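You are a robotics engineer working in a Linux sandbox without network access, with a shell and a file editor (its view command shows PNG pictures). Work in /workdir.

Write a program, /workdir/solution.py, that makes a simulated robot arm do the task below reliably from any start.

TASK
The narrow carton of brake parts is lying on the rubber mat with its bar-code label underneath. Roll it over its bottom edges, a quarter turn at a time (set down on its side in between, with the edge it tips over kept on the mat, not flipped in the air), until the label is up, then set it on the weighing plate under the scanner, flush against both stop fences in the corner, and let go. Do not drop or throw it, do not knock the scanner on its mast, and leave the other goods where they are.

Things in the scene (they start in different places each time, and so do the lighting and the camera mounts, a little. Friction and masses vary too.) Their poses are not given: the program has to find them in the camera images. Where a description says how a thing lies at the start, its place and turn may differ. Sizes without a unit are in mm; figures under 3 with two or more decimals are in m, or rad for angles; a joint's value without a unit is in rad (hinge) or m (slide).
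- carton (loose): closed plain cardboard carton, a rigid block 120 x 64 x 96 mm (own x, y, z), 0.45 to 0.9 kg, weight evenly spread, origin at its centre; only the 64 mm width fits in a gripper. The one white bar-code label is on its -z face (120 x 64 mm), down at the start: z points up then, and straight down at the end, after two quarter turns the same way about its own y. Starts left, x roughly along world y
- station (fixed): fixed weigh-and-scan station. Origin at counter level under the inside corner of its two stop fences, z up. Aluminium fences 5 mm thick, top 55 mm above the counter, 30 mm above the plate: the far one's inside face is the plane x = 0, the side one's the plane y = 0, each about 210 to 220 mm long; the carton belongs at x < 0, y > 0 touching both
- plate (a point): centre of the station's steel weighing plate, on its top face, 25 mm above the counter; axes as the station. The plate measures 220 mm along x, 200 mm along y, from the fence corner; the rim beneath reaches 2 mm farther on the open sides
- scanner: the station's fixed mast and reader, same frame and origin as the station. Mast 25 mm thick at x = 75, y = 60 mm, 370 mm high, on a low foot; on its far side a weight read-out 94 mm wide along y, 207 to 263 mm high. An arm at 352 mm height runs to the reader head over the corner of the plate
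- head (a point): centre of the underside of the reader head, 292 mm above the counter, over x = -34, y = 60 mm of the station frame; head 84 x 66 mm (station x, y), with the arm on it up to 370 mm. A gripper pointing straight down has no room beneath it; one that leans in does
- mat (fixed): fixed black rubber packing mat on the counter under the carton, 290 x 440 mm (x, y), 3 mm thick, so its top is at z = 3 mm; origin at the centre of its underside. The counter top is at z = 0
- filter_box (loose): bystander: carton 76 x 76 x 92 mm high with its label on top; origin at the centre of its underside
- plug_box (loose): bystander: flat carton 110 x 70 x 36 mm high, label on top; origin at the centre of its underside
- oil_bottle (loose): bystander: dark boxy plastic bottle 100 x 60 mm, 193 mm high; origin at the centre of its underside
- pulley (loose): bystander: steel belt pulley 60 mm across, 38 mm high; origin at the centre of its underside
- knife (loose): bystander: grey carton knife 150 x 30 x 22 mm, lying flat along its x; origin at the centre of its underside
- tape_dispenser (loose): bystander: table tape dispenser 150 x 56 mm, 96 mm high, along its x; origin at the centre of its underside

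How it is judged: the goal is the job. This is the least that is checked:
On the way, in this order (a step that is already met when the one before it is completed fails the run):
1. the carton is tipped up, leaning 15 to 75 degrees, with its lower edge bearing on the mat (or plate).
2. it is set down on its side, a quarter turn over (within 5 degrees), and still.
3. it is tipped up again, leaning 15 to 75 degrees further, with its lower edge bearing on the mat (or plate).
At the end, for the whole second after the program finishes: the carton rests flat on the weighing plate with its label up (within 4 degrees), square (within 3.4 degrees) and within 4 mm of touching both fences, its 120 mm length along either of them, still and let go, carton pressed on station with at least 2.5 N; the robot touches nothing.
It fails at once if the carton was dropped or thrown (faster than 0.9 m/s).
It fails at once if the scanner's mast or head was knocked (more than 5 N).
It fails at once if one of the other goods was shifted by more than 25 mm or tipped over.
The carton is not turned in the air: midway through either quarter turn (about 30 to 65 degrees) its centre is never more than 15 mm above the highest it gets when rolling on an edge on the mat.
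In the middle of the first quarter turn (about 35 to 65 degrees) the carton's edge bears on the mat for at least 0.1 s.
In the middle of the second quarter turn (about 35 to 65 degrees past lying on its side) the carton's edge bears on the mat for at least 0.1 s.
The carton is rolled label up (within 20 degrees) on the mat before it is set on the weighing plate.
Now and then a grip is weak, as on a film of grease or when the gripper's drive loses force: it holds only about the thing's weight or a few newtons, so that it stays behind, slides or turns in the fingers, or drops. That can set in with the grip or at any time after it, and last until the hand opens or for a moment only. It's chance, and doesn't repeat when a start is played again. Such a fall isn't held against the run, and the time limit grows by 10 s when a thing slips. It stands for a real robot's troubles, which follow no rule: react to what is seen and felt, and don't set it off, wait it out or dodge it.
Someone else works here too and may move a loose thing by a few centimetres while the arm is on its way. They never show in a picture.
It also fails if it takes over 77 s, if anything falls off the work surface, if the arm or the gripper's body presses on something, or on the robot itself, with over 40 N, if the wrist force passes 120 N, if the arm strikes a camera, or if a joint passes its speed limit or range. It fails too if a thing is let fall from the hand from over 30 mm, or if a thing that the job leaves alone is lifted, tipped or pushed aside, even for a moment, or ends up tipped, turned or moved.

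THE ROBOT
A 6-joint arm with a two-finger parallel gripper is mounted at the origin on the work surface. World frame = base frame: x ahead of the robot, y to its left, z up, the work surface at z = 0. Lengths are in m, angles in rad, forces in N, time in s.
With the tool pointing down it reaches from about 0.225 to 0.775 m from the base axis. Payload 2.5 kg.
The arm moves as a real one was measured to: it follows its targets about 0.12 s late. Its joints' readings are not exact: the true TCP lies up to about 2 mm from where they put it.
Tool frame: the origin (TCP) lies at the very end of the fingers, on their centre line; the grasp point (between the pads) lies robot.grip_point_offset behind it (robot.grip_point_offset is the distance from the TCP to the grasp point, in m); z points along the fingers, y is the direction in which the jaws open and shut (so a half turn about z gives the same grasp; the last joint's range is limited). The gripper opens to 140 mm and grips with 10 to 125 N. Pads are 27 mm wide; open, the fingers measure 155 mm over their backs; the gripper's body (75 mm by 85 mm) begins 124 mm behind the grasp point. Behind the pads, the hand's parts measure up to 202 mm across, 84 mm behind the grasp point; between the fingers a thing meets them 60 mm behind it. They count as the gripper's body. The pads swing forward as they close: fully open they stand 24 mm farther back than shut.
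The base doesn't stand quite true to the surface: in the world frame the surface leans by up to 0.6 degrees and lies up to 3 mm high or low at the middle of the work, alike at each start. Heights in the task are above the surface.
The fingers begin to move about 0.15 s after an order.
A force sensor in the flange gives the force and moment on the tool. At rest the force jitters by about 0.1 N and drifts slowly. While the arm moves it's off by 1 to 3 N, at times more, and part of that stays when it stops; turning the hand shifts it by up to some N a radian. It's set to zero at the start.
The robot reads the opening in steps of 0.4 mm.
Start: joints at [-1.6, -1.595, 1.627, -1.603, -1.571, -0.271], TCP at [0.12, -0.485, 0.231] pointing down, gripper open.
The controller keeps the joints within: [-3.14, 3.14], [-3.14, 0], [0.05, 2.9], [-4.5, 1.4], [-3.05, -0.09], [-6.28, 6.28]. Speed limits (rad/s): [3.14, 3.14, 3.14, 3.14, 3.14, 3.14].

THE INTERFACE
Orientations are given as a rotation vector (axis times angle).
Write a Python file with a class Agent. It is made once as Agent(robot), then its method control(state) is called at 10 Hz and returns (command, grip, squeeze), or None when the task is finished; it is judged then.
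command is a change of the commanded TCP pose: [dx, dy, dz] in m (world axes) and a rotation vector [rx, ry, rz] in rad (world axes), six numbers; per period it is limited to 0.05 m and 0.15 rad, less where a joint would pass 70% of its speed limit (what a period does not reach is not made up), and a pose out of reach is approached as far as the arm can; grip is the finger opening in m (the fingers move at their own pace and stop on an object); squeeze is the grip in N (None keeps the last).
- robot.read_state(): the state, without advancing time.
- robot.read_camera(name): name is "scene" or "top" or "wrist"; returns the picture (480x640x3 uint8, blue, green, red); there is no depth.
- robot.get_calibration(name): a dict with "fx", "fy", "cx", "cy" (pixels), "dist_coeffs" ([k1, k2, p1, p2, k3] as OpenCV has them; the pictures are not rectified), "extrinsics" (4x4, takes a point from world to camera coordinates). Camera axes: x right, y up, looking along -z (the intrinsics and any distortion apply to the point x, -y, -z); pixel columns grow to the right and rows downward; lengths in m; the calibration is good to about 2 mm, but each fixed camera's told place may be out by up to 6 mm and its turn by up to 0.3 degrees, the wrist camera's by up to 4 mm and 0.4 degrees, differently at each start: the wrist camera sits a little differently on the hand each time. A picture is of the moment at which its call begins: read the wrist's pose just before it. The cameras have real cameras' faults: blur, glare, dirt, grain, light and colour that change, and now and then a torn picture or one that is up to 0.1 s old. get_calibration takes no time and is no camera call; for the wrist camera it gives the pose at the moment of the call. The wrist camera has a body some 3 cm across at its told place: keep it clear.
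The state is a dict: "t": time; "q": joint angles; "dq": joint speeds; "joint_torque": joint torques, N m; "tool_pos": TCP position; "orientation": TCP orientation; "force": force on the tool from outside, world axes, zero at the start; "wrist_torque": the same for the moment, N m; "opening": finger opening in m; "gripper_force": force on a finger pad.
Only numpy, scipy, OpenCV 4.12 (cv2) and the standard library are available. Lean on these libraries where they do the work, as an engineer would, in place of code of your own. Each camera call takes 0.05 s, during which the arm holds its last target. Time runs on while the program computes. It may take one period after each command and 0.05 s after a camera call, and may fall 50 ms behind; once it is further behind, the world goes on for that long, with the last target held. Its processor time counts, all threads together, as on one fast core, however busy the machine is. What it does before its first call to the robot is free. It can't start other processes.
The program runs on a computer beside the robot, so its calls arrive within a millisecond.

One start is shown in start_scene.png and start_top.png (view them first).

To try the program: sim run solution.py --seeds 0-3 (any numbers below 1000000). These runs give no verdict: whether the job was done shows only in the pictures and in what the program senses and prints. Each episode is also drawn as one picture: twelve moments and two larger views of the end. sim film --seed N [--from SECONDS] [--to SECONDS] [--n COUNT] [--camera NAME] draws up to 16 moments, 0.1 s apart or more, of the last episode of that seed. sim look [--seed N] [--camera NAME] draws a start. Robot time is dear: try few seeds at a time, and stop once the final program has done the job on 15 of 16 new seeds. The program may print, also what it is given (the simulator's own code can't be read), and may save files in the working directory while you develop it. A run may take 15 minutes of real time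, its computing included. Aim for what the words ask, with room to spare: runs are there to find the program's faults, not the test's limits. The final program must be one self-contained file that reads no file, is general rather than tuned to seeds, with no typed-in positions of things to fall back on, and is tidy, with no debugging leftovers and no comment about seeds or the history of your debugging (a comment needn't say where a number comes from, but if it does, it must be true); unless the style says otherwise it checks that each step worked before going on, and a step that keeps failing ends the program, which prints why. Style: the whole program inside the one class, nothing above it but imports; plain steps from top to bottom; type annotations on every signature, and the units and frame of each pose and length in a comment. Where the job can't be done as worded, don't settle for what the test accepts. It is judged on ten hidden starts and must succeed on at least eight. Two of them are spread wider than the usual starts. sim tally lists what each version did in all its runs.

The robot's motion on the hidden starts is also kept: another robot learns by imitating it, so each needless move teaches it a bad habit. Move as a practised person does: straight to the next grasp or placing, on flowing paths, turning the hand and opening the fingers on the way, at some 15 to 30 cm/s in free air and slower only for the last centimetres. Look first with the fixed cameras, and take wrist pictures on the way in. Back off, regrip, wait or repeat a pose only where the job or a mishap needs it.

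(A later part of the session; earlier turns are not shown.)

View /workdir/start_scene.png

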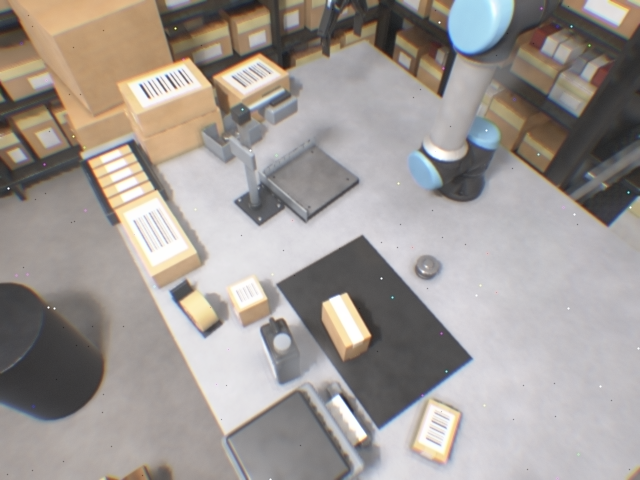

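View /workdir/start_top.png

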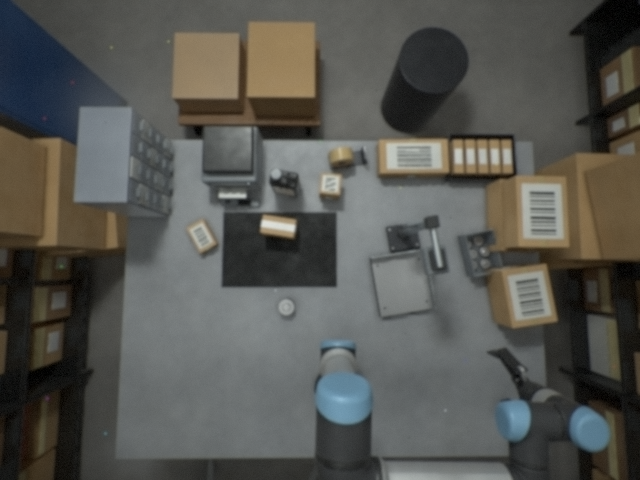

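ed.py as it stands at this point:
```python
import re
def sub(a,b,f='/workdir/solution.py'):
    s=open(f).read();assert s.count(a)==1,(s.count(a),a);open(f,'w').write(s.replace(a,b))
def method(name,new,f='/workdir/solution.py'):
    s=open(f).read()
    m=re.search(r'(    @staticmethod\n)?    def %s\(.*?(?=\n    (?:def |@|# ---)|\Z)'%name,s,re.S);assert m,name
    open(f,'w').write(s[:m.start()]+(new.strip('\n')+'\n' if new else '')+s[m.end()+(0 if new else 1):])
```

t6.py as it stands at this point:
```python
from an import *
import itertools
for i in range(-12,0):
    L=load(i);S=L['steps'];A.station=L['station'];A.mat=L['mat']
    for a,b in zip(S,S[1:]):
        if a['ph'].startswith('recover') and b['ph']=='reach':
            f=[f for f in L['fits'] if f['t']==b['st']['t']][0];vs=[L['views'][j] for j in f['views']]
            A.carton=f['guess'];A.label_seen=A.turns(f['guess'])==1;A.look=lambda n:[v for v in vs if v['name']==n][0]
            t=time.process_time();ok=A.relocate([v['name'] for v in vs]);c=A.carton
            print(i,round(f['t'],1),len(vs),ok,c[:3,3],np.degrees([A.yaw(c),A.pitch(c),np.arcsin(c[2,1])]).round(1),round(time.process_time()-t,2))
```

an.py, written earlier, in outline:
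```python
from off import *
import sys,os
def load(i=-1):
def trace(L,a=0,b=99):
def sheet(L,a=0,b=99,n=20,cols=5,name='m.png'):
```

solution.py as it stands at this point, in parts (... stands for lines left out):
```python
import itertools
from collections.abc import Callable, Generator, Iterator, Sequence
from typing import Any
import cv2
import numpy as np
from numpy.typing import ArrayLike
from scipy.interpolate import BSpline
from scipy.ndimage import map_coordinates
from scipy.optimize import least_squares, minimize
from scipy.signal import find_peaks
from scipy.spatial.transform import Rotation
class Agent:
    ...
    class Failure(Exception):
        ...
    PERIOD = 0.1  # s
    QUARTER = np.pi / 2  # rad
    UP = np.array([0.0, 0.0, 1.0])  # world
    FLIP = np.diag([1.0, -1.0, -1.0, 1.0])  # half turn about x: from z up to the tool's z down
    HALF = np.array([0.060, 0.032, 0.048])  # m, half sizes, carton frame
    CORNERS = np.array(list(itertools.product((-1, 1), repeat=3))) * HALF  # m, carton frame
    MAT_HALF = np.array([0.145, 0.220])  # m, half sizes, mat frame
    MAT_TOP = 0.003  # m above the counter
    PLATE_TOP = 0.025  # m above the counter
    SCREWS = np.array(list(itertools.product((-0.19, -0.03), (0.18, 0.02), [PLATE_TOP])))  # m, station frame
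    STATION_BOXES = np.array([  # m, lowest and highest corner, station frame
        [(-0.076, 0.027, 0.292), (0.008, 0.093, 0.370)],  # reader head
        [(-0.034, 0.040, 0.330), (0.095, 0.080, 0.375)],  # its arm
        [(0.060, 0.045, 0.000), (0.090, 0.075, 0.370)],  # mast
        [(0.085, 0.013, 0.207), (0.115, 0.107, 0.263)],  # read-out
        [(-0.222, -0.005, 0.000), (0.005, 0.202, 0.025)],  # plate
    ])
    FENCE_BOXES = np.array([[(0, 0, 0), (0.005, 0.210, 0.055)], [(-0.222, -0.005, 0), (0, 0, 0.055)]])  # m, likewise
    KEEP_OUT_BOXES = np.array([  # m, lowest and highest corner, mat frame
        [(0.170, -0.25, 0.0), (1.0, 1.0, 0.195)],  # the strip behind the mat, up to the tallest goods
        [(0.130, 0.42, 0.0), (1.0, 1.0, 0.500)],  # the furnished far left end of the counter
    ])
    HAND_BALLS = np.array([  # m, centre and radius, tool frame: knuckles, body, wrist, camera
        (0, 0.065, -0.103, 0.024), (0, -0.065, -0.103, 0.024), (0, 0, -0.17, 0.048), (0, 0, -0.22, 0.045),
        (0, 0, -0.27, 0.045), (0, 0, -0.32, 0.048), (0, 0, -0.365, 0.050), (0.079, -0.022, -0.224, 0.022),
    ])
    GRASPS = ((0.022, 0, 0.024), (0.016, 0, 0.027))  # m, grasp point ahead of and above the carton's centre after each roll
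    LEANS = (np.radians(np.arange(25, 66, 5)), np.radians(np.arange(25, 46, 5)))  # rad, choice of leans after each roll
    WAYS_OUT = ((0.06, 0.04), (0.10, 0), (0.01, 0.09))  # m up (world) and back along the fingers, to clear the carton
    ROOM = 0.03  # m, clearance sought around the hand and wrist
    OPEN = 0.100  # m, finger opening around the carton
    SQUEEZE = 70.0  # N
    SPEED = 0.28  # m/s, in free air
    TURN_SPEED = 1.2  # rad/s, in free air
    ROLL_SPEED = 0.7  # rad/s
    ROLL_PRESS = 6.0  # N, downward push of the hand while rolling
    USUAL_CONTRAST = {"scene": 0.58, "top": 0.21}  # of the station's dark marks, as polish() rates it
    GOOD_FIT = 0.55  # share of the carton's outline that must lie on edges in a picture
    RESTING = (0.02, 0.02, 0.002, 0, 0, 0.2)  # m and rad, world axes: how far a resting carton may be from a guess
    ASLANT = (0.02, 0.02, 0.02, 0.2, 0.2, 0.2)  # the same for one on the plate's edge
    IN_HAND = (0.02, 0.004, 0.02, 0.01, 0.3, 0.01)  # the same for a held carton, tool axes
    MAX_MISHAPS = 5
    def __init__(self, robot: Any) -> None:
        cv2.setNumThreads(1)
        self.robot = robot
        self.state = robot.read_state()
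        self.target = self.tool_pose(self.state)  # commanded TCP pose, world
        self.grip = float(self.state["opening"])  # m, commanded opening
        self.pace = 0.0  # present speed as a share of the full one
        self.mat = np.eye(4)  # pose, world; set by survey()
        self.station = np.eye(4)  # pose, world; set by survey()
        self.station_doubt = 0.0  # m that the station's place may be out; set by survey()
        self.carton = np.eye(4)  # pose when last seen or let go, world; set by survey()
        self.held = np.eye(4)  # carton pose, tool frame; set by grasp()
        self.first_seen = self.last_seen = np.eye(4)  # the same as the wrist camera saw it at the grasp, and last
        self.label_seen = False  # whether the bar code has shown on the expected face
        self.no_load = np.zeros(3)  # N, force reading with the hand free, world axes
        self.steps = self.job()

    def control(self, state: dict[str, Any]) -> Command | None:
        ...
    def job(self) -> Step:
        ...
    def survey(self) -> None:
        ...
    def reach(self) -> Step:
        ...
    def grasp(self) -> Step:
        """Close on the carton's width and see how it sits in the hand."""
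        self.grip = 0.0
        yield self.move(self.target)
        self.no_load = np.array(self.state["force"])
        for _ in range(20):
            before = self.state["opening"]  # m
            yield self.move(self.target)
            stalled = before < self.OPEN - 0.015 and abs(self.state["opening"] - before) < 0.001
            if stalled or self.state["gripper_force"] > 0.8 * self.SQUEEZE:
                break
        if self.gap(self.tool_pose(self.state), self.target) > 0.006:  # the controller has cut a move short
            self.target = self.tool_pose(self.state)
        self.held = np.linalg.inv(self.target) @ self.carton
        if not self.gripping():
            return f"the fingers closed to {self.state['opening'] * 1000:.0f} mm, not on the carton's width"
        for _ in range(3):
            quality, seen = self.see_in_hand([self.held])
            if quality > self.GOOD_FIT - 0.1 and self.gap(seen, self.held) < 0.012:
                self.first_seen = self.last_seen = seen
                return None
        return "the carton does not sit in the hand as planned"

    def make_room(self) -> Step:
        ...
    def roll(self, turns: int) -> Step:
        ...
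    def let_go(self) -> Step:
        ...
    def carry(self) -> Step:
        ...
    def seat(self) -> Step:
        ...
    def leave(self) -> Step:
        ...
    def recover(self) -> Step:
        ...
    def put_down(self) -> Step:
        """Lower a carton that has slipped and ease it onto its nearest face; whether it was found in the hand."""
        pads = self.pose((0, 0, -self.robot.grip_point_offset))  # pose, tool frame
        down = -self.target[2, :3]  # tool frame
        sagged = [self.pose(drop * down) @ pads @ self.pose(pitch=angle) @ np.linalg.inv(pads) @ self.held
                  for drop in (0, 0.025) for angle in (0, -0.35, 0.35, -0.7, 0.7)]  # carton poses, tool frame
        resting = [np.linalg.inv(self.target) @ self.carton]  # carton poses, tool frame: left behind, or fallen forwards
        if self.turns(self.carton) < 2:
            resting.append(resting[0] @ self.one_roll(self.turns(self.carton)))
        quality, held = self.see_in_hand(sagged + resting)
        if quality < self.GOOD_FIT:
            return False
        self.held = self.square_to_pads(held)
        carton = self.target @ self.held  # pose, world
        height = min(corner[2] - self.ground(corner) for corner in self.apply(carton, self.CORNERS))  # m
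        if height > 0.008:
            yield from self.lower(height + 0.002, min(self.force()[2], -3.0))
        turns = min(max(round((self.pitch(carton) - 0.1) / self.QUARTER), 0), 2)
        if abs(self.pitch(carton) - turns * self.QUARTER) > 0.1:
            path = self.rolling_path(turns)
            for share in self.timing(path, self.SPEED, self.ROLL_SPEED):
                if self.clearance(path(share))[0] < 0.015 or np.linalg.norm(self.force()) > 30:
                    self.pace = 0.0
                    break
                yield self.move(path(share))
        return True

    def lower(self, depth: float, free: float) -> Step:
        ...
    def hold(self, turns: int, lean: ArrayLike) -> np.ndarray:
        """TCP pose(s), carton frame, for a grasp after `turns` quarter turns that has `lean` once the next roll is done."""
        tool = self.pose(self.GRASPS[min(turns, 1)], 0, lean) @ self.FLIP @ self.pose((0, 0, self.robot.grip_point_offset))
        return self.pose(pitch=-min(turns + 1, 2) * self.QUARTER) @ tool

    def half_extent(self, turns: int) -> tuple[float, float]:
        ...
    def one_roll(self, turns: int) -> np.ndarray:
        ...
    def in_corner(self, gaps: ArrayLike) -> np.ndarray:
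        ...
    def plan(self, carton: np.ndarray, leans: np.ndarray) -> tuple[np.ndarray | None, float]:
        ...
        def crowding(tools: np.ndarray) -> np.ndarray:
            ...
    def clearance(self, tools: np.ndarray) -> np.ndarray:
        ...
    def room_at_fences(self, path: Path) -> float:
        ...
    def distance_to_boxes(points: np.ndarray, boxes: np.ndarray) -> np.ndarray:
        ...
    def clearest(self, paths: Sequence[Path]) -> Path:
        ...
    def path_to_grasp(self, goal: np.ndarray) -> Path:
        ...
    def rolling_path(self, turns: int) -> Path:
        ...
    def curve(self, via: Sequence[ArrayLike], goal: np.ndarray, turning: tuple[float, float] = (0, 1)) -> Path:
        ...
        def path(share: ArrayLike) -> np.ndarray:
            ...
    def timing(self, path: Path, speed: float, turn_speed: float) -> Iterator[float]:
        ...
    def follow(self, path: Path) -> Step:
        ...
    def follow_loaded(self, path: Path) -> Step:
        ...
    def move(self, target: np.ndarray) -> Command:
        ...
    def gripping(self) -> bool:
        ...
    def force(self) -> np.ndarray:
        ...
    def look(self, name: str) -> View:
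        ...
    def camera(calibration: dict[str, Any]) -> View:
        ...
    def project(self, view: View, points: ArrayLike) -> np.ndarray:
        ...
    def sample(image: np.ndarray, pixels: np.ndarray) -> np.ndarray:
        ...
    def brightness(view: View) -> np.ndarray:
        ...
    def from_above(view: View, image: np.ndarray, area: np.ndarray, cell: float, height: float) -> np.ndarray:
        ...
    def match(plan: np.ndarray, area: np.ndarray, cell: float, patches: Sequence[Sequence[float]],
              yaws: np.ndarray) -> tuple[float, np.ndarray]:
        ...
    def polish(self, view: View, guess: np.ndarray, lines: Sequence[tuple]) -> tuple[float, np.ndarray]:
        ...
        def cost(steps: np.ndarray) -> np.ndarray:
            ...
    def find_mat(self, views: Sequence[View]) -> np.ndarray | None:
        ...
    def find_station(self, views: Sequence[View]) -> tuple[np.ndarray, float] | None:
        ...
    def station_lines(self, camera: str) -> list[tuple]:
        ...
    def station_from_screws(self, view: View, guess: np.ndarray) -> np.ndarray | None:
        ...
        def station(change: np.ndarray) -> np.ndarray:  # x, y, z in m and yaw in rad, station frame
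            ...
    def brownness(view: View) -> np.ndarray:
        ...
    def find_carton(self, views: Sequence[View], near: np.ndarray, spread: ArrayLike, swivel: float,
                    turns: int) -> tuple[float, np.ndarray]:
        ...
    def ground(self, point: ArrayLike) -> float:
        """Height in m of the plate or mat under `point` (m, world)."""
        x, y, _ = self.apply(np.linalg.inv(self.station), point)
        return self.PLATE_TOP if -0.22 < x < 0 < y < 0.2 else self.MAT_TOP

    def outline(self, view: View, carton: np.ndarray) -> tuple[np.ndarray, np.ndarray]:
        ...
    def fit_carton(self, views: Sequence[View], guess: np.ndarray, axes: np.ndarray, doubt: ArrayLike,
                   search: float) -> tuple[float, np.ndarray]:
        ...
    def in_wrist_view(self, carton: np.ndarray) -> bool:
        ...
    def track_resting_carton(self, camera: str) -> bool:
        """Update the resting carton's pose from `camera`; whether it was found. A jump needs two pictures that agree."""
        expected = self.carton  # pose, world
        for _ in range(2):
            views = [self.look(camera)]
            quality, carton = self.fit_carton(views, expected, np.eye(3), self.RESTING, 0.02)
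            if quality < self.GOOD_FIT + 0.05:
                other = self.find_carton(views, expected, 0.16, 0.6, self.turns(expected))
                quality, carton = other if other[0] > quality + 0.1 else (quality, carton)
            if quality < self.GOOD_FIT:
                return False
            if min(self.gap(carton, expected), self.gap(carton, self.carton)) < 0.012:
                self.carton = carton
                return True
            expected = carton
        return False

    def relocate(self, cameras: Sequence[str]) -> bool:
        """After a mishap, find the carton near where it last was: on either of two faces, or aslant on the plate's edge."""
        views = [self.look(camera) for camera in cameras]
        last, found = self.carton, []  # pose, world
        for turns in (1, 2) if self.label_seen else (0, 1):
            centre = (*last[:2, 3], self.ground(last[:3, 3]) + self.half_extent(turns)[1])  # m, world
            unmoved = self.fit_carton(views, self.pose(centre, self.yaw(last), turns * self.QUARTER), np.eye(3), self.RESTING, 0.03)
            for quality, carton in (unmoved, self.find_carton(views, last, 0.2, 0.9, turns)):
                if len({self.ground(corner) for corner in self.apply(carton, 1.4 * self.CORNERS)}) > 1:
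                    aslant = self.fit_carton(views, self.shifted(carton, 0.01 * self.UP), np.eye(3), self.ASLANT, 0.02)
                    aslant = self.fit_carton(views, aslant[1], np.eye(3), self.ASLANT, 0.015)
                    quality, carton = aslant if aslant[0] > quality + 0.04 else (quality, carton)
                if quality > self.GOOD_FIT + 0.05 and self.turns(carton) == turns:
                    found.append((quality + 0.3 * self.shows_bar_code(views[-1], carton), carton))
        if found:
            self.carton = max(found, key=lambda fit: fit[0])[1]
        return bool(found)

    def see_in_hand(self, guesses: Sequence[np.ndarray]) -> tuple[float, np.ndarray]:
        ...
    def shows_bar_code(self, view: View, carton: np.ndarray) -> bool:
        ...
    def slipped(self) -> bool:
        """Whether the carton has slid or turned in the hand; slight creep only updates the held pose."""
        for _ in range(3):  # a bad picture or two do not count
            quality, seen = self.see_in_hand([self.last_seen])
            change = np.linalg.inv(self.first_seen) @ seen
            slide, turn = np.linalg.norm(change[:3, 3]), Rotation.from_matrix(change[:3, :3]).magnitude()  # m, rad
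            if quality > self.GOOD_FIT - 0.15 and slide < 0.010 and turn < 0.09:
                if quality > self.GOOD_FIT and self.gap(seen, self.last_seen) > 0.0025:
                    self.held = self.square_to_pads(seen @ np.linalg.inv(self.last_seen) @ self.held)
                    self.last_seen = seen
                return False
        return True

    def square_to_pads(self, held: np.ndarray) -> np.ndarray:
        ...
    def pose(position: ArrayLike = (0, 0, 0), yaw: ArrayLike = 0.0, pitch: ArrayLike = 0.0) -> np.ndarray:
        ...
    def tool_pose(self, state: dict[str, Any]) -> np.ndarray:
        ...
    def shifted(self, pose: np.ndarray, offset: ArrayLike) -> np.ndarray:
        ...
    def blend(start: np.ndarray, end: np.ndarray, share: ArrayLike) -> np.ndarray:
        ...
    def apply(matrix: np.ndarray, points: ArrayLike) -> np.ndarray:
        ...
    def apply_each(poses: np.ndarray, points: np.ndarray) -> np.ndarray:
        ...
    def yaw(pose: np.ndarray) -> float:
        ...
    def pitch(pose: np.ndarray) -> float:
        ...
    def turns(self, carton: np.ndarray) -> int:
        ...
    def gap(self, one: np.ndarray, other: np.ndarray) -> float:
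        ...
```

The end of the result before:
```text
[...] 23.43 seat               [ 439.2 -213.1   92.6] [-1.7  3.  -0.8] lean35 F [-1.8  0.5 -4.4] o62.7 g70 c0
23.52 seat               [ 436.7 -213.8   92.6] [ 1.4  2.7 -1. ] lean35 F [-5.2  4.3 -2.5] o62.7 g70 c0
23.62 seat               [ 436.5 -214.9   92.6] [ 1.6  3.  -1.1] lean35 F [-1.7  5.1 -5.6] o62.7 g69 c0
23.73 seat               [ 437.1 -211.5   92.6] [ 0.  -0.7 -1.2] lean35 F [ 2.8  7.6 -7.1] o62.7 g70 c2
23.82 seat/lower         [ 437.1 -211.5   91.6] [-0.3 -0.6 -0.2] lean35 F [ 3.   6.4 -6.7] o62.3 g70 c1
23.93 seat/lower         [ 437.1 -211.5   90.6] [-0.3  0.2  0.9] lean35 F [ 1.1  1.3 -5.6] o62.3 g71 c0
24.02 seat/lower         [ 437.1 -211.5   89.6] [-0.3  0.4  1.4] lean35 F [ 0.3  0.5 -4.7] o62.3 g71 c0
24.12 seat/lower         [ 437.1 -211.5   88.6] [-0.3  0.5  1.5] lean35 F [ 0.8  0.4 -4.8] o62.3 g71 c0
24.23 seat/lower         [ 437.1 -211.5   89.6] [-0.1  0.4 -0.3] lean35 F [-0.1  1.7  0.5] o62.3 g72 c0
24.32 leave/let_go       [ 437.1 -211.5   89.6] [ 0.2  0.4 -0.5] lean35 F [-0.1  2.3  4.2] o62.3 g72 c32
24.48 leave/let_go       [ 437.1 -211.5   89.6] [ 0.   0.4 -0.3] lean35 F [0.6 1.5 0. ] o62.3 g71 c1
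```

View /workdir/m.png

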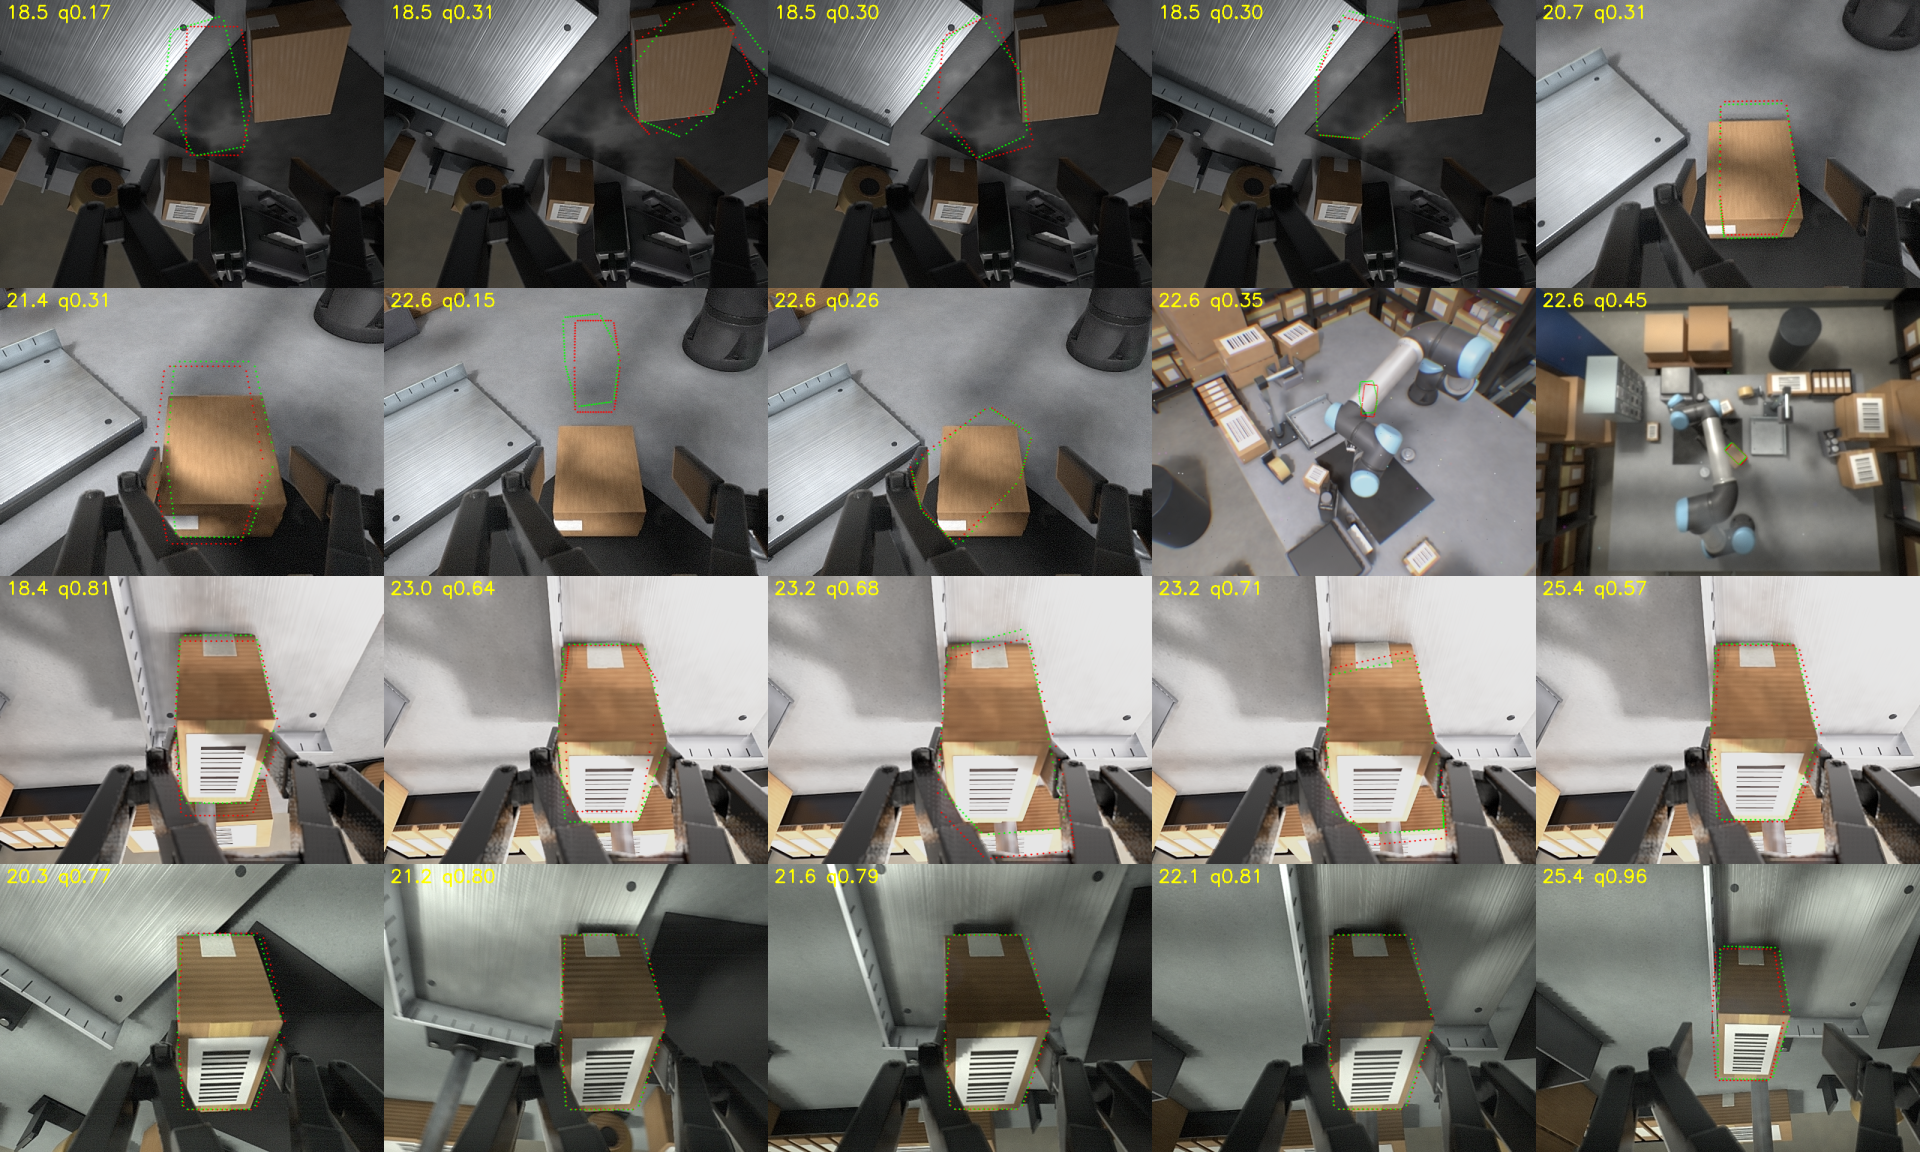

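```bash
cd /workdir; python3 - <<'E'
from ed import *
sub("""        for _ in range(3):  # a bad picture or two do not count
""","""        needed = self.GOOD_FIT - 0.15
        for _ in range(3):  # a bad picture is outweighed by one that is at least as clear
""")
sub("if quality > self.GOOD_FIT - 0.15 and slide","if quality > needed and slide")
sub("""                return False
        return True

    def square""","""                return False
            needed = max(needed, quality - 0.08)
        return True

    def square""")
sub("""                    found.append((quality + 0.3 * self.shows_bar_code(views[-1], carton), carton))
""","""                    nearness = -min(4 * self.gap(carton, last), 0.12)
                    found.append((quality + nearness + 0.3 * self.shows_bar_code(views[-1], carton), carton))
""")
sub("self.RESTING, 0.03)","self.RESTING, 0.015)")
sub("-0.22 < x < 0 < y < 0.2","-0.22 < x < 0.04 and -0.04 < y < 0.2")
sub("of the plate or mat under `point` (m, world).","of the plate or mat under `point` (m, world); there is no step on the fenced sides.")
sub("""        self.label_seen = False""","""        self.squint = 0.0  # m, tool y: how far off centre the wrist camera sees a gripped carton
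        self.label_seen = False""")
sub("self.pose((0, 0, self.robot.grip_point_offset))","self.pose((0, -self.squint, self.robot.grip_point_offset))")
sub("self.held = np.linalg.inv(self.target) @ self.carton","self.held = self.square_to_pads(np.linalg.inv(self.target) @ self.carton)")
sub("""                self.first_seen = self.last_seen = seen
""","""                self.first_seen, self.last_seen, self.squint = seen, seen, seen[1, 3]
                if self.turns(self.carton) == 2:  # picked up after a mishap, perhaps aslant
                    self.held = self.square_to_pads(seen)
""")
E
python3 t6.py; python3 - <<'E'
from an import *
import itertools
o=[]
for i in range(-22,0):
    for k,g in itertools.groupby(load(i)['steps'],lambda s:s['ph']):
        g=list(g)
        if k=='roll' and len(g)>24:o.append(round(np.cumsum([np.clip(5e-5*(s['st']['force'][2]-6),-.0007,.002) for s in g]).min()*1e3))
print(o)
E
sed -n 1,520p solution.py; awk 'length>125' solution.py | wc -l
```

```text
-11 14.3 1 True [0.552 0.217 0.063] [-89.5  90.    0. ] 0.09
-10 9.9 1 True [0.534 0.312 0.052] [-90.   0.   0.] 0.09
-10 24.0 2 True [ 0.462 -0.033  0.05 ] [-170.5  180.    -0. ] 0.32
-9 21.6 1 True [ 0.484 -0.279  0.071] [-179.4  180.    -0. ] 0.12
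-9 26.9 1 True [ 0.483 -0.279  0.07 ] [-179.3  180.     0. ] 0.09
-8 11.0 1 True [0.499 0.184 0.065] [-89.7  90.   -0. ] 0.11
-7 18.5 2 True [ 0.5   -0.234  0.069] [177.7 179.7  -0.2] 0.35
-6 19.0 2 True [ 0.415 -0.145  0.072] [-157.2  180.     0. ] 0.41
-5 17.9 1 True [ 0.459 -0.02   0.071] [-160.5  173.9   -1.5] 0.23
-5 26.3 1 True [0.452 0.3   0.051] [-93.3 180.    0. ] 0.13
-4 18.5 2 False [ 0.49  -0.017  0.063] [-143.5   90.     0. ] 0.33
-3 18.3 2 True [ 0.562 -0.041  0.051] [-154.9  180.     0. ] 0.35
-2 23.2 1 True [ 0.562 -0.264  0.076] [-171.  180.    0.] 0.12
-1 18.9 1 True [ 0.452 -0.004  0.063] [-151.7  167.4    3.1] 0.23
[-5, -5, -1, 0, -1, -1, 0, -1, -2, -1, -1, -1, -2, -1, 0, 0, 0, -1, 0, -2, -1, -1, -1, -2, -1, 0, -3, -2, -3, -1, -1, -1, -2, -1, -2, 0, -5, -4, -1, -1]
import itertools
from collections.abc import Callable, Generator, Iterator, Sequence
from typing import Any

import cv2
import numpy as np
from numpy.typing import ArrayLike
from scipy.interpolate import BSpline
from scipy.ndimage import map_coordinates
from scipy.optimize import least_squares, minimize
from scipy.signal import find_peaks
from scipy.spatial.transform import Rotation


class Agent:
    """Rolls the carton label up on the mat and sets it in the corner of the weighing plate.

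    Units are m, rad, N and s throughout. A pose is a 4x4 matrix, in the world frame unless its
    comment names another. The carton's "heading" is the world yaw of the direction it rolls in,
    its "pitch" the angle rolled so far (0 label down, pi label up). The hand's "lean" is its
    angle from upright, positive with its body towards the heading.
    The steps are generators that yield one command per control period; job() lists them.
    """

    class Failure(Exception):
        """The job cannot go on; the message says why."""

    Command = tuple[np.ndarray, float, float]
    Step = Generator[Command, None, Any]
    View = dict[str, Any]
    Path = Callable[[ArrayLike], np.ndarray]  # share of the way (0 to 1) -> TCP pose, world

    PERIOD = 0.1  # s
    QUARTER = np.pi / 2  # rad
    UP = np.array([0.0, 0.0, 1.0])  # world
    FLIP = np.diag([1.0, -1.0, -1.0, 1.0])  # half turn about x: from z up to the tool's z down

    HALF = np.array([0.060, 0.032, 0.048])  # m, half sizes, carton frame
    CORNERS = np.array(list(itertools.product((-1, 1), repeat=3))) * HALF  # m, carton frame
    MAT_HALF = np.array([0.145, 0.220])  # m, half sizes, mat frame
    MAT_TOP = 0.003  # m above the counter
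    PLATE_TOP = 0.025  # m above the counter
    SCREWS = np.array(list(itertools.product((-0.19, -0.03), (0.18, 0.02), [PLATE_TOP])))  # m, station frame
    STATION_BOXES = np.array([  # m, lowest and highest corner, station frame
        [(-0.076, 0.027, 0.292), (0.008, 0.093, 0.370)],  # reader head
        [(-0.034, 0.040, 0.330), (0.095, 0.080, 0.375)],  # its arm
        [(0.060, 0.045, 0.000), (0.090, 0.075, 0.370)],  # mast
        [(0.085, 0.013, 0.207), (0.115, 0.107, 0.263)],  # read-out
        [(-0.222, -0.005, 0.000), (0.005, 0.202, 0.025)],  # plate
    ])
    FENCE_BOXES = np.array([[(0, 0, 0), (0.005, 0.210, 0.055)], [(-0.222, -0.005, 0), (0, 0, 0.055)]])  # m, likewise
    KEEP_OUT_BOXES = np.array([  # m, lowest and highest corner, mat frame
        [(0.170, -0.25, 0.0), (1.0, 1.0, 0.195)],  # the strip behind the mat, up to the tallest goods
        [(0.130, 0.42, 0.0), (1.0, 1.0, 0.500)],  # the furnished far left end of the counter
    ])
    HAND_BALLS = np.array([  # m, centre and radius, tool frame: knuckles, body, wrist, camera
        (0, 0.065, -0.103, 0.024), (0, -0.065, -0.103, 0.024), (0, 0, -0.17, 0.048), (0, 0, -0.22, 0.045),
        (0, 0, -0.27, 0.045), (0, 0, -0.32, 0.048), (0, 0, -0.365, 0.050), (0.079, -0.022, -0.224, 0.022),
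    ])

    GRASPS = ((0.022, 0, 0.024), (0.016, 0, 0.027))  # m, grasp point ahead of and above the carton's centre after each roll
    LEANS = (np.radians(np.arange(25, 66, 5)), np.radians(np.arange(25, 46, 5)))  # rad, choice of leans after each roll
    WAYS_OUT = ((0.06, 0.04), (0.10, 0), (0.01, 0.09))  # m up (world) and back along the fingers, to clear the carton
    ROOM = 0.03  # m, clearance sought around the hand and wrist
    OPEN = 0.100  # m, finger opening around the carton
    SQUEEZE = 70.0  # N
    SPEED = 0.28  # m/s, in free air
    TURN_SPEED = 1.2  # rad/s, in free air
    ROLL_SPEED = 0.7  # rad/s
    ROLL_PRESS = 6.0  # N, downward push of the hand while rolling
    USUAL_CONTRAST = {"scene": 0.58, "top": 0.21}  # of the station's dark marks, as polish() rates it
    GOOD_FIT = 0.55  # share of the carton's outline that must lie on edges in a picture
    RESTING = (0.02, 0.02, 0.002, 0, 0, 0.2)  # m and rad, world axes: how far a resting carton may be from a guess
    ASLANT = (0.02, 0.02, 0.02, 0.2, 0.2, 0.2)  # the same for one on the plate's edge
    IN_HAND = (0.02, 0.004, 0.02, 0.01, 0.3, 0.01)  # the same for a held carton, tool axes
    MAX_MISHAPS = 5

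    def __init__(self, robot: Any) -> None:
        cv2.setNumThreads(1)
        self.robot = robot
        self.state = robot.read_state()
        self.target = self.tool_pose(self.state)  # commanded TCP pose, world
        self.grip = float(self.state["opening"])  # m, commanded opening
        self.pace = 0.0  # present speed as a share of the full one
        self.mat = np.eye(4)  # pose, world; set by survey()
        self.station = np.eye(4)  # pose, world; set by survey()
        self.station_doubt = 0.0  # m that the station's place may be out; set by survey()
        self.carton = np.eye(4)  # pose when last seen or let go, world; set by survey()
        self.held = np.eye(4)  # carton pose, tool frame; set by grasp()
        self.first_seen = self.last_seen = np.eye(4)  # the same as the wrist camera saw it at the grasp, and last
        self.squint = 0.0  # m, tool y: how far off centre the wrist camera sees a gripped carton
        self.label_seen = False  # whether the bar code has shown on the expected face
        self.no_load = np.zeros(3)  # N, force reading with the hand free, world axes
        self.steps = self.job()

    def control(self, state: dict[str, Any]) -> Command | None:
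        self.state = state
        try:
            return next(self.steps, None)
        except self.Failure as reason:
            print(f"Stopped at {state['t']:.1f} s: {reason}")
            return None

    # ------------------------------------------------------------------ the job

    def job(self) -> Step:
        """Look; grasp and roll twice; carry, seat, let go and check. After a mishap, go on from where the carton lies."""
        self.survey()
        mishaps = 0
        while True:
            trouble = yield from self.reach()
            trouble = trouble or (yield from self.grasp())
            turns = self.turns(self.carton)
            if not trouble and turns < 2:
                trouble = yield from self.make_room()
                trouble = trouble or (yield from self.roll(turns + 1))
                if not trouble and turns == 0:
                    yield from self.let_go()
                    continue
            trouble = trouble or (yield from self.carry())
            trouble = trouble or (yield from self.seat())
            trouble = trouble or (yield from self.leave())
            if not trouble:
                print(f"Done at {self.state['t']:.1f} s: the carton is label up in the corner.")
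                return
            print(f"Mishap at {self.state['t']:.1f} s: {trouble}")
            yield from self.recover()
            mishaps += 1
            if mishaps == self.MAX_MISHAPS:
                raise self.Failure(f"{mishaps} mishaps, the last: {trouble}")

    def survey(self) -> None:
        """Find the mat, the station and the carton with the fixed cameras."""
        for _ in range(4):
            views = [self.look("scene"), self.look("top")]
            mat, station = self.find_mat(views), self.find_station(views)
            if mat is None or station is None:
                continue
            self.mat, (self.station, self.station_doubt) = mat, station
            quality, self.carton = self.find_carton(views, mat @ self.pose(yaw=-self.QUARTER), self.MAT_HALF + 0.03, 1.0, 0)
            if quality > self.GOOD_FIT:
                return
        raise self.Failure("the fixed cameras do not show the mat, the station and the carton")

    def reach(self) -> Step:
        """Bring the open fingers round the carton, correcting the aim from pictures taken on the way."""
        self.grip = self.OPEN
        for _ in range(4):
            planned, turns = self.carton, self.turns(self.carton)  # pose, world
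            hold = self.hold(turns, self.plan(planned, self.LEANS[min(turns, 1)])[1])  # TCP pose, carton frame
            goal = aim = planned @ hold  # TCP poses, world
            path, seen = self.path_to_grasp(goal), False
            for count, share in enumerate(self.timing(path, self.SPEED, self.TURN_SPEED)):
                nearly_there = np.linalg.norm(goal[:3, 3] - self.target[:3, 3]) < 0.25 and goal[:3, 2] @ self.target[:3, 2] > 0.7
                if nearly_there and count % 3 == 2:
                    camera = "wrist" if self.in_wrist_view(self.carton) else "scene"
                    seen = self.track_resting_carton(camera) and camera == "wrist"
                    if self.gap(self.carton, planned) > 0.022:
                        break
                aim = self.blend(aim, self.carton @ hold, 0.5)
                target = self.shifted(path(share), aim[:3, 3] - goal[:3, 3])
                target[:3, :3] = aim[:3, :3] @ goal[:3, :3].T @ target[:3, :3]
                yield self.move(target)
                if np.linalg.norm(self.force()) > 25:
                    return "the hand met something on its way to the carton"
            else:
                if not seen and not self.track_resting_carton("wrist"):
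                    return "the carton is not where it should be"
                if self.gap(self.carton, aim @ np.linalg.inv(hold)) < 0.008:
                    yield self.move(self.carton @ hold)
                    return None
        return "the carton keeps moving"

    def grasp(self) -> Step:
        """Close on the carton's width and see how it sits in the hand."""
        self.grip = 0.0
        yield self.move(self.target)
        self.no_load = np.array(self.state["force"])
        for _ in range(20):
            before = self.state["opening"]  # m
            yield self.move(self.target)
            stalled = before < self.OPEN - 0.015 and abs(self.state["opening"] - before) < 0.001
            if stalled or self.state["gripper_force"] > 0.8 * self.SQUEEZE:
                break
        if self.gap(self.tool_pose(self.state), self.target) > 0.006:  # the controller has cut a move short
            self.target = self.tool_pose(self.state)
        self.held = self.square_to_pads(np.linalg.inv(self.target) @ self.carton)
        if not self.gripping():
            return f"the fingers closed to {self.state['opening'] * 1000:.0f} mm, not on the carton's width"
        for _ in range(3):
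            quality, seen = self.see_in_hand([self.held])
            if quality > self.GOOD_FIT - 0.1 and self.gap(seen, self.held) < 0.012:
                self.first_seen, self.last_seen, self.squint = seen, seen, seen[1, 3]
                if self.turns(self.carton) == 2:  # picked up after a mishap, perhaps aslant
                    self.held = self.square_to_pads(seen)
                return None
        return "the carton does not sit in the hand as planned"

    def make_room(self) -> Step:
        """Only if rolling from here would run off the mat or crowd the hand: first draw the carton back, flat, and square it."""
        lean = self.pitch(self.target @ self.FLIP) + self.QUARTER  # rad
        place = self.plan(self.carton, np.array([lean]))[0]  # carton pose, world
        if place is None:
            return None
        goal = self.shifted(place @ np.linalg.inv(self.held), 0.004 * self.UP)  # TCP pose, world
        lift = 0.06  # m, enough to come back over the plate's edge after a mishap
        if np.all(np.abs(self.apply(np.linalg.inv(self.mat), self.carton[:3, 3])[:2]) < self.MAT_HALF):
            goal[2, 3], lift = self.target[2, 3] + 0.0015, 0.006  # m, world z; m
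        via = [self.target[:3, 3] + lift * self.UP, goal[:3, 3] + lift * self.UP]  # m, world
        return (yield from self.follow_loaded(self.curve(via, goal)))

    def roll(self, turns: int) -> Step:
        """Tip the carton over its lowest edge until it lies flat after `turns` quarter turns, pressing that edge down."""
        self.carton = self.target @ self.held
        path = self.rolling_path(turns)
        rise = 0.0  # m, height correction that keeps the edge loaded
        for count, share in enumerate(self.timing(path, self.SPEED, self.ROLL_SPEED)):
            press = self.state["force"][2]  # N; the sensor's own zero suits the upright hand in mid roll
            rise = max(rise + np.clip(5e-5 * (press - self.ROLL_PRESS), -0.0007, 0.002), -0.012)
            yield self.move(self.shifted(path(share), rise * self.UP))
            if np.linalg.norm(self.force()) > 45:
                return "the carton jammed while rolling"
            if not self.gripping() or (count % 4 == 3 and share < 0.98 and self.slipped()):
                return "the carton slipped while rolling"
        return "the carton slipped while rolling" if self.slipped() else None

    def let_go(self) -> Step:
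        """Open until the pads are clear of the carton."""
        released = self.target @ self.held  # carton pose, world
        self.carton = self.pose(released[:3, 3], self.yaw(released), self.turns(released) * self.QUARTER)
        self.grip = self.OPEN
        for _ in range(20):
            yield self.move(self.target)
            if self.state["opening"] > 2 * self.HALF[1] + 0.006:
                self.no_load = np.array(self.state["force"])
                return
        raise self.Failure("the fingers do not open")

    def carry(self) -> Step:
        """Carry the carton low, round the far fence's end, to just short of the corner; the hand turns to lean in under the head."""
        if not self.label_seen:
            raise self.Failure("the bar code does not show on the face that was rolled up")
        goal = self.in_corner((self.station_doubt, self.station_doubt, 0.008)) @ np.linalg.inv(self.held)  # TCP pose, world
        start, end = self.apply(np.linalg.inv(self.station), [self.target[:3, 3], goal[:3, 3]])  # m, station frame
        size = min(np.linalg.norm(end - start) / 0.15, 1)  # a short move needs less of a detour
        lifted = np.array([*start[:2], max(start[2], end[2]) + 0.012 * size])  # m, station frame
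< truncated lines 262-304 >
...     for _ in range(3):
            view = self.look("wrist")
            seen = self.station_from_screws(view, felt)  # pose, world
            seen = self.station_from_screws(view, self.station) if seen is None else seen
            self.station, allowed = (felt, 0.007) if seen is None else (seen, 0.003)  # m
            quality, carton = self.fit_carton([view], self.in_corner(0), np.eye(3), (0.02, 0.02, 0, 0, 0, 0.2), 0.02)
            if quality > self.GOOD_FIT - 0.1:
                local = np.linalg.inv(self.station) @ carton  # pose, station frame
                gaps = (self.apply(local, self.CORNERS)[:, :2] * (-1, 1)).min(axis=0)  # m to the far and the side fence
                if gaps.max() < allowed and abs(local[1, 0]) < 0.05:
                    return None
                trouble = f"the carton is not flush: {gaps[0] * 1000:.0f} and {gaps[1] * 1000:.0f} mm from the fences"
        return trouble

    def recover(self) -> Step:
        """Stop, put the carton down if the fingers still have it, let go and see how it lies."""
        self.pace = 0.0
        yield self.move(self.blend(self.target, self.tool_pose(self.robot.read_state()), 0.7))
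        yield self.move(self.target)
        between_fingers = self.gripping() and (yield from self.put_down())
        if self.grip == 0:
            yield from self.let_go()
        if between_fingers and self.relocate(["wrist"]):
            return
        yield from self.follow(self.clearest([self.curve([], self.shifted(self.target, lift * self.UP - back * self.target[:3, 2]))
                                              for lift, back in self.WAYS_OUT]))
        yield self.move(self.target)
        if not any(self.relocate(cameras) for cameras in (["scene", "wrist"], ["wrist"], ["scene"], ["scene", "top"])):
            raise self.Failure("the carton is lost, or lies so that its width cannot be gripped")

    def put_down(self) -> Step:
        """Lower a carton that has slipped and ease it onto its nearest face; whether it was found in the hand."""
        pads = self.pose((0, 0, -self.robot.grip_point_offset))  # pose, tool frame
        down = -self.target[2, :3]  # tool frame
        sagged = [self.pose(drop * down) @ pads @ self.pose(pitch=angle) @ np.linalg.inv(pads) @ self.held
                  for drop in (0, 0.025) for angle in (0, -0.35, 0.35, -0.7, 0.7)]  # carton poses, tool frame
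        resting = [np.linalg.inv(self.target) @ self.carton]  # carton poses, tool frame: left behind, or fallen forwards
        if self.turns(self.carton) < 2:
            resting.append(resting[0] @ self.one_roll(self.turns(self.carton)))
        quality, held = self.see_in_hand(sagged + resting)
        if quality < self.GOOD_FIT:
            return False
        self.held = self.square_to_pads(held)
        carton = self.target @ self.held  # pose, world
        height = min(corner[2] - self.ground(corner) for corner in self.apply(carton, self.CORNERS))  # m
        if height > 0.008:
            yield from self.lower(height + 0.002, min(self.force()[2], -3.0))
        turns = min(max(round((self.pitch(carton) - 0.1) / self.QUARTER), 0), 2)
        if abs(self.pitch(carton) - turns * self.QUARTER) > 0.1:
            path = self.rolling_path(turns)
            for share in self.timing(path, self.SPEED, self.ROLL_SPEED):
                if self.clearance(path(share))[0] < 0.015 or np.linalg.norm(self.force()) > 30:
                    self.pace = 0.0
                    break
                yield self.move(path(share))
        return True

    def lower(self, depth: float, free: float) -> Step:
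        """Lower the held carton, by at most `depth` m, until the upward force has risen from `free` N."""
        start = self.target
        for count, drop in enumerate(np.arange(0.001, depth, 0.001)):
            before = self.target
            yield self.move(self.shifted(start, -drop * self.UP))
            if count and self.force()[2] - free > 4.5:
                yield self.move(before)
                return None
        return "nothing was felt under the carton"

    # ------------------------------------------------------------------ planning

    def hold(self, turns: int, lean: ArrayLike) -> np.ndarray:
        """TCP pose(s), carton frame, for a grasp after `turns` quarter turns that has `lean` once the next roll is done."""
        tool = self.pose(self.GRASPS[min(turns, 1)], 0, lean) @ self.FLIP @ self.pose((0, -self.squint, self.robot.grip_point_offset))
        return self.pose(pitch=-min(turns + 1, 2) * self.QUARTER) @ tool

    def half_extent(self, turns: int) -> tuple[float, float]:
        """Half length along the heading and half height, in m, of the carton after `turns` quarter turns."""
        return (self.HALF[2], self.HALF[0]) if turns % 2 else (self.HALF[0], self.HALF[2])

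    def one_roll(self, turns: int) -> np.ndarray:
        """The carton's pose after the next roll, in its own frame after `turns` quarter turns."""
        length, height = self.half_extent(turns)
        return self.pose(pitch=-turns * self.QUARTER) @ self.pose((length + height, 0, length - height), 0, (turns + 1) * self.QUARTER)

    def in_corner(self, gaps: ArrayLike) -> np.ndarray:
        """Carton pose, world: label up along the side fence, with `gaps` (m) to the far fence, the side fence and the plate."""
        centre = (self.HALF + gaps) * (-1, 1, 1) + self.PLATE_TOP * self.UP  # m, station frame
        return self.station @ self.pose(centre, np.pi, np.pi)

    def plan(self, carton: np.ndarray, leans: np.ndarray) -> tuple[np.ndarray | None, float]:
        """Choose where to roll from (a carton pose, world; None for where it lies) and the next grasp's lean.

        Costs are in m of missing room, on the mat and around the hand, over all remaining rolls.
        """
        first = self.turns(carton)
        spots = [(x, y, self.MAT_TOP + self.half_extent(first)[1])  # m, mat frame
                 for x in np.arange(-0.08, 0.041, 0.02) for y in np.arange(-0.04, 0.141, 0.02) if first or y > 0.05]
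        places = np.concatenate([[carton], self.mat @ self.pose(spots, -self.QUARTER, first * self.QUARTER)])
        cost = 0.012 * (1 + first) + 0.03 * np.linalg.norm(places[:, :3, 3] - carton[:3, 3], axis=1)
        cost[0] = 0
        overhang = np.array([(0.005, 0.025)] + [(-0.01, 0)] * len(spots))  # m allowed past the mat's edges, mat frame

        def crowding(tools: np.ndarray) -> np.ndarray:
            return np.maximum(self.ROOM - self.clearance(tools), 0) @ (3, 1, 3)

        lean_cost = np.tile(crowding(carton @ self.hold(first, leans)), (len(places), 1))
        if first:
            lean_cost += crowding(self.in_corner(0) @ self.hold(first, leans))
        lean_cost += 0.02 * np.abs(leans - (np.radians(35) if first else np.radians(45)))
        before = places
        for turns in range(first, 2):
            after = before @ self.one_roll(turns)
            corners = self.apply_each(np.linalg.inv(self.mat) @ after, self.CORNERS)[..., :2]  # m, mat frame
            cost += np.maximum((np.abs(corners).max(axis=1) - self.MAT_HALF - overhang).max(axis=1), 0) * 2
            choice = leans if turns == first else self.LEANS[turns]
            stages = [(before, 1), (after, 1)] + [(after, 0.7)] * (turns == 0)  # grasp, end of the roll, swing back
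            tight = np.max([crowding(poses[:, None] @ self.hold(turns, share * choice)) for poses, share in stages], axis=0)
            if turns == first:
                lean_cost += tight
            else:
                cost += tight.min(axis=1)
            before = after
        place, lean = np.unravel_index(np.argmin(cost[:, None] + lean_cost), lean_cost.shape)
        return (places[place] if place else None), float(leans[lean])

    def clearance(self, tools: np.ndarray) -> np.ndarray:
        """For TCP poses (world): the hand's and wrist's distance in m to [the station, the keep-out zones, the arm's reach]."""
        tip, along = tools[..., :3, 3], tools[..., :3, 2]
        wrist = tip - 0.344 * along  # m, world: where the last two joint axes cross
        azimuth = np.arctan2(wrist[..., 1], wrist[..., 0]) - np.arcsin(
            0.133 / np.maximum(np.hypot(wrist[..., 0], wrist[..., 1]), 0.133))
        left = np.stack([-np.sin(azimuth), np.cos(azimuth), 0 * azimuth], axis=-1)  # the elbow's axis, world
        inward = np.cross(left, along)
        joint = wrist + 0.1 * inward / np.linalg.norm(inward, axis=-1, keepdims=True)  # m, world: fourth joint
        offsets = np.array([0.02, -0.04, -0.10, -0.15])  # m along that axis, to the end of the forearm
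        centres = np.concatenate([self.apply_each(tools, self.HAND_BALLS[:, :3]),
                                  joint[..., None, :] + offsets[:, None] * left[..., None, :]], axis=-2)
        radii = np.r_[self.HAND_BALLS[:, 3], np.full(len(offsets), 0.05)]  # m
        distances = [(self.distance_to_boxes(self.apply(np.linalg.inv(frame), centres), boxes) - radii).min(axis=-1)
                     for frame, boxes in ((self.station, self.STATION_BOXES), (self.mat, self.KEEP_OUT_BOXES))]
        stretch = np.linalg.norm(joint - 0.133 * left - 0.163 * self.UP, axis=-1)  # m from the shoulder
        return np.stack([*distances, 0.817 - stretch], axis=-1)

    def room_at_fences(self, path: Path) -> float:
        """The held carton's least distance in m to the fences along `path`, short of its last stretch."""
        cartons = np.linalg.inv(self.station) @ path(np.linspace(0.1, 0.85, 25)) @ self.held  # poses, station frame
        underside = np.array(list(itertools.product(np.linspace(-1, 1, 7), (-1, 0, 1), [1]))) * self.HALF  # m, carton frame
        return float(self.distance_to_boxes(self.apply_each(cartons, underside), self.FENCE_BOXES).min())

    @staticmethod
    def distance_to_boxes(points: np.ndarray, boxes: np.ndarray) -> np.ndarray:
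        """Each point's distance to the nearest of `boxes` (lowest and highest corner); all in m, in one frame."""
        points = points[..., None, :]
        return np.linalg.norm(points - np.clip(points, boxes[:, 0], boxes[:, 1]), axis=-1).min(axis=-1)

    def clearest(self, paths: Sequence[Path]) -> Path:
        """The first path with room to spare at the station, or else the one with the most."""
        room = np.array([self.clearance(path(np.linspace(0, 1, 25)))[:, 0].min() for path in paths])  # m
        if room.max() < 0.005:
            raise self.Failure("there is no way that stays clear of the scanner")
        return paths[np.argmax(room > min(room.max() - 0.002, 1.5 * self.ROOM))]

    def path_to_grasp(self, goal: np.ndarray) -> Path:
        """Way to the TCP pose `goal` (world): a swing if the fingers are already astride the carton, else from above."""
        start, end = self.target[:3, 3], goal[:3, 3]  # m, world
        local = np.linalg.inv(goal) @ self.target  # present TCP pose, goal frame
        if abs(local[1, 3]) < 0.008 and local[1, 1] > 0.99 and np.linalg.norm(end - start) < 0.12:
            return self.curve([(start + end) / 2 + 0.008 * self.UP], goal)
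        if np.linalg.norm(end[:2] - start[:2]) < 0.25:
            paths = []
            for lift, back in self.WAYS_OUT:
                above = end + lift * self.UP - back * goal[:3, 2]  # m, world
                out = start + (above - end) * (above[2] - start[2]) / (above[2] - end[2])  # m, world
                paths.append(self.curve([out] * bool(start[2] < above[2] - 0.02) + [above, (above + end) / 2], goal, (0, 0.7)))
            return self.clearest(paths)
        above = end + 0.13 * self.UP - 0.04 * goal[:3, 2]  # m, world
        middle = (start + above) / 2
        outward = np.array([*middle[:2], 0]) / np.linalg.norm(middle[:2])
        return self.clearest([self.curve([middle - bow * outward, above], goal, (0, 0.9)) for bow in (0, 0.03, 0.06, 0.09)])

    def rolling_path(self, turns: int) -> Path:
        """The hand's way while the held carton turns about its bearing edge to a pitch of `turns` quarter turns."""
        start = self.target
        carton = start @ self.held  # pose, world
        angle = 0.99 * (turns * self.QUARTER - self.pitch(carton))  # rad, a hair short: the face is not forced down
        edges = self.CORNERS * (1, 0, 1)  # m, middles of the four short edges, carton frame
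        halfway = carton @ self.pose(pitch=angle / 2)
        hinge = carton @ self.pose(edges[self.apply(halfway, edges)[:, 2].argmin()])  # pose, world
        return lambda share: hinge @ self.pose(pitch=np.multiply(share, angle)) @ np.linalg.inv(hinge) @ start

    # ------------------------------------------------------------------ motion

    def curve(self, via: Sequence[ArrayLike], goal: np.ndarray, turning: tuple[float, float] = (0, 1)) -> Path:
        """Spline from the present target to `goal`, rounding the `via` points (m, world); the hand turns over the shares `turning`."""
        start = self.target
        points = np.array([start[:3, 3], *via, goal[:3, 3]])
        degree = min(2, len(points) - 1)
        spline = BSpline(np.pad(np.linspace(0, 1, len(points) - degree + 1), degree, "edge"), points, degree)

        def path(share: ArrayLike) -> np.ndarray:
            turned = np.interp(share, turning, (0, 1))
            poses = self.blend(start, goal, turned if turning == (0, 1) else turned ** 2 * (3 - 2 * turned))
            poses[..., :3, 3] = spline(share)
            return poses

        return path

    def timing(self, path: Path, speed: float, turn_speed: float) -> Iterator[float]:
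        """Shares of `path`, one per period: speed up, cruise (m/s, rad/s) and ease to a stop."""
        shares = np.linspace(0, 1, 60)
        poses = path(shares)
        travel = np.linalg.norm(np.diff(poses[:, :3, 3], axis=0), axis=1)
        rotations = Rotation.from_matrix(poses[:, :3, :3])
        turn = (rotations[1:] * rotations[:-1].inv()).magnitude()
        clock = np.r_[0, np.cumsum(np.maximum(travel / speed, turn / turn_speed))]  # s at full speed
        left = clock[-1]
        while left > 0:
            self.pace = min(1.0, self.pace + 0.22, max(np.sqrt(3.0 * left) - 0.08, 0.08))
            left -= self.pace * self.PERIOD
            yield float(np.interp(clock[-1] - left, clock, shares))
        self.pace = 0.0

    def follow(self, path: Path) -> Step:
        """Move the empty hand along `path`."""
        for share in self.timing(path, self.SPEED, self.TURN_SPEED):
            yield self.move(path(share))

    def follow_loaded(self, path: Path) -> Step:
        """Move the held carton along `path`, watching and feeling it, and making up for any creep in the pads."""
        planned = held = self.held  # carton poses, tool frame
        for count, share in enumerate(self.timing(path, 0.8 * self.SPEED, self.TURN_SPEED)):
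            held, load = self.blend(held, self.held, 0.5), self.force()
21
```

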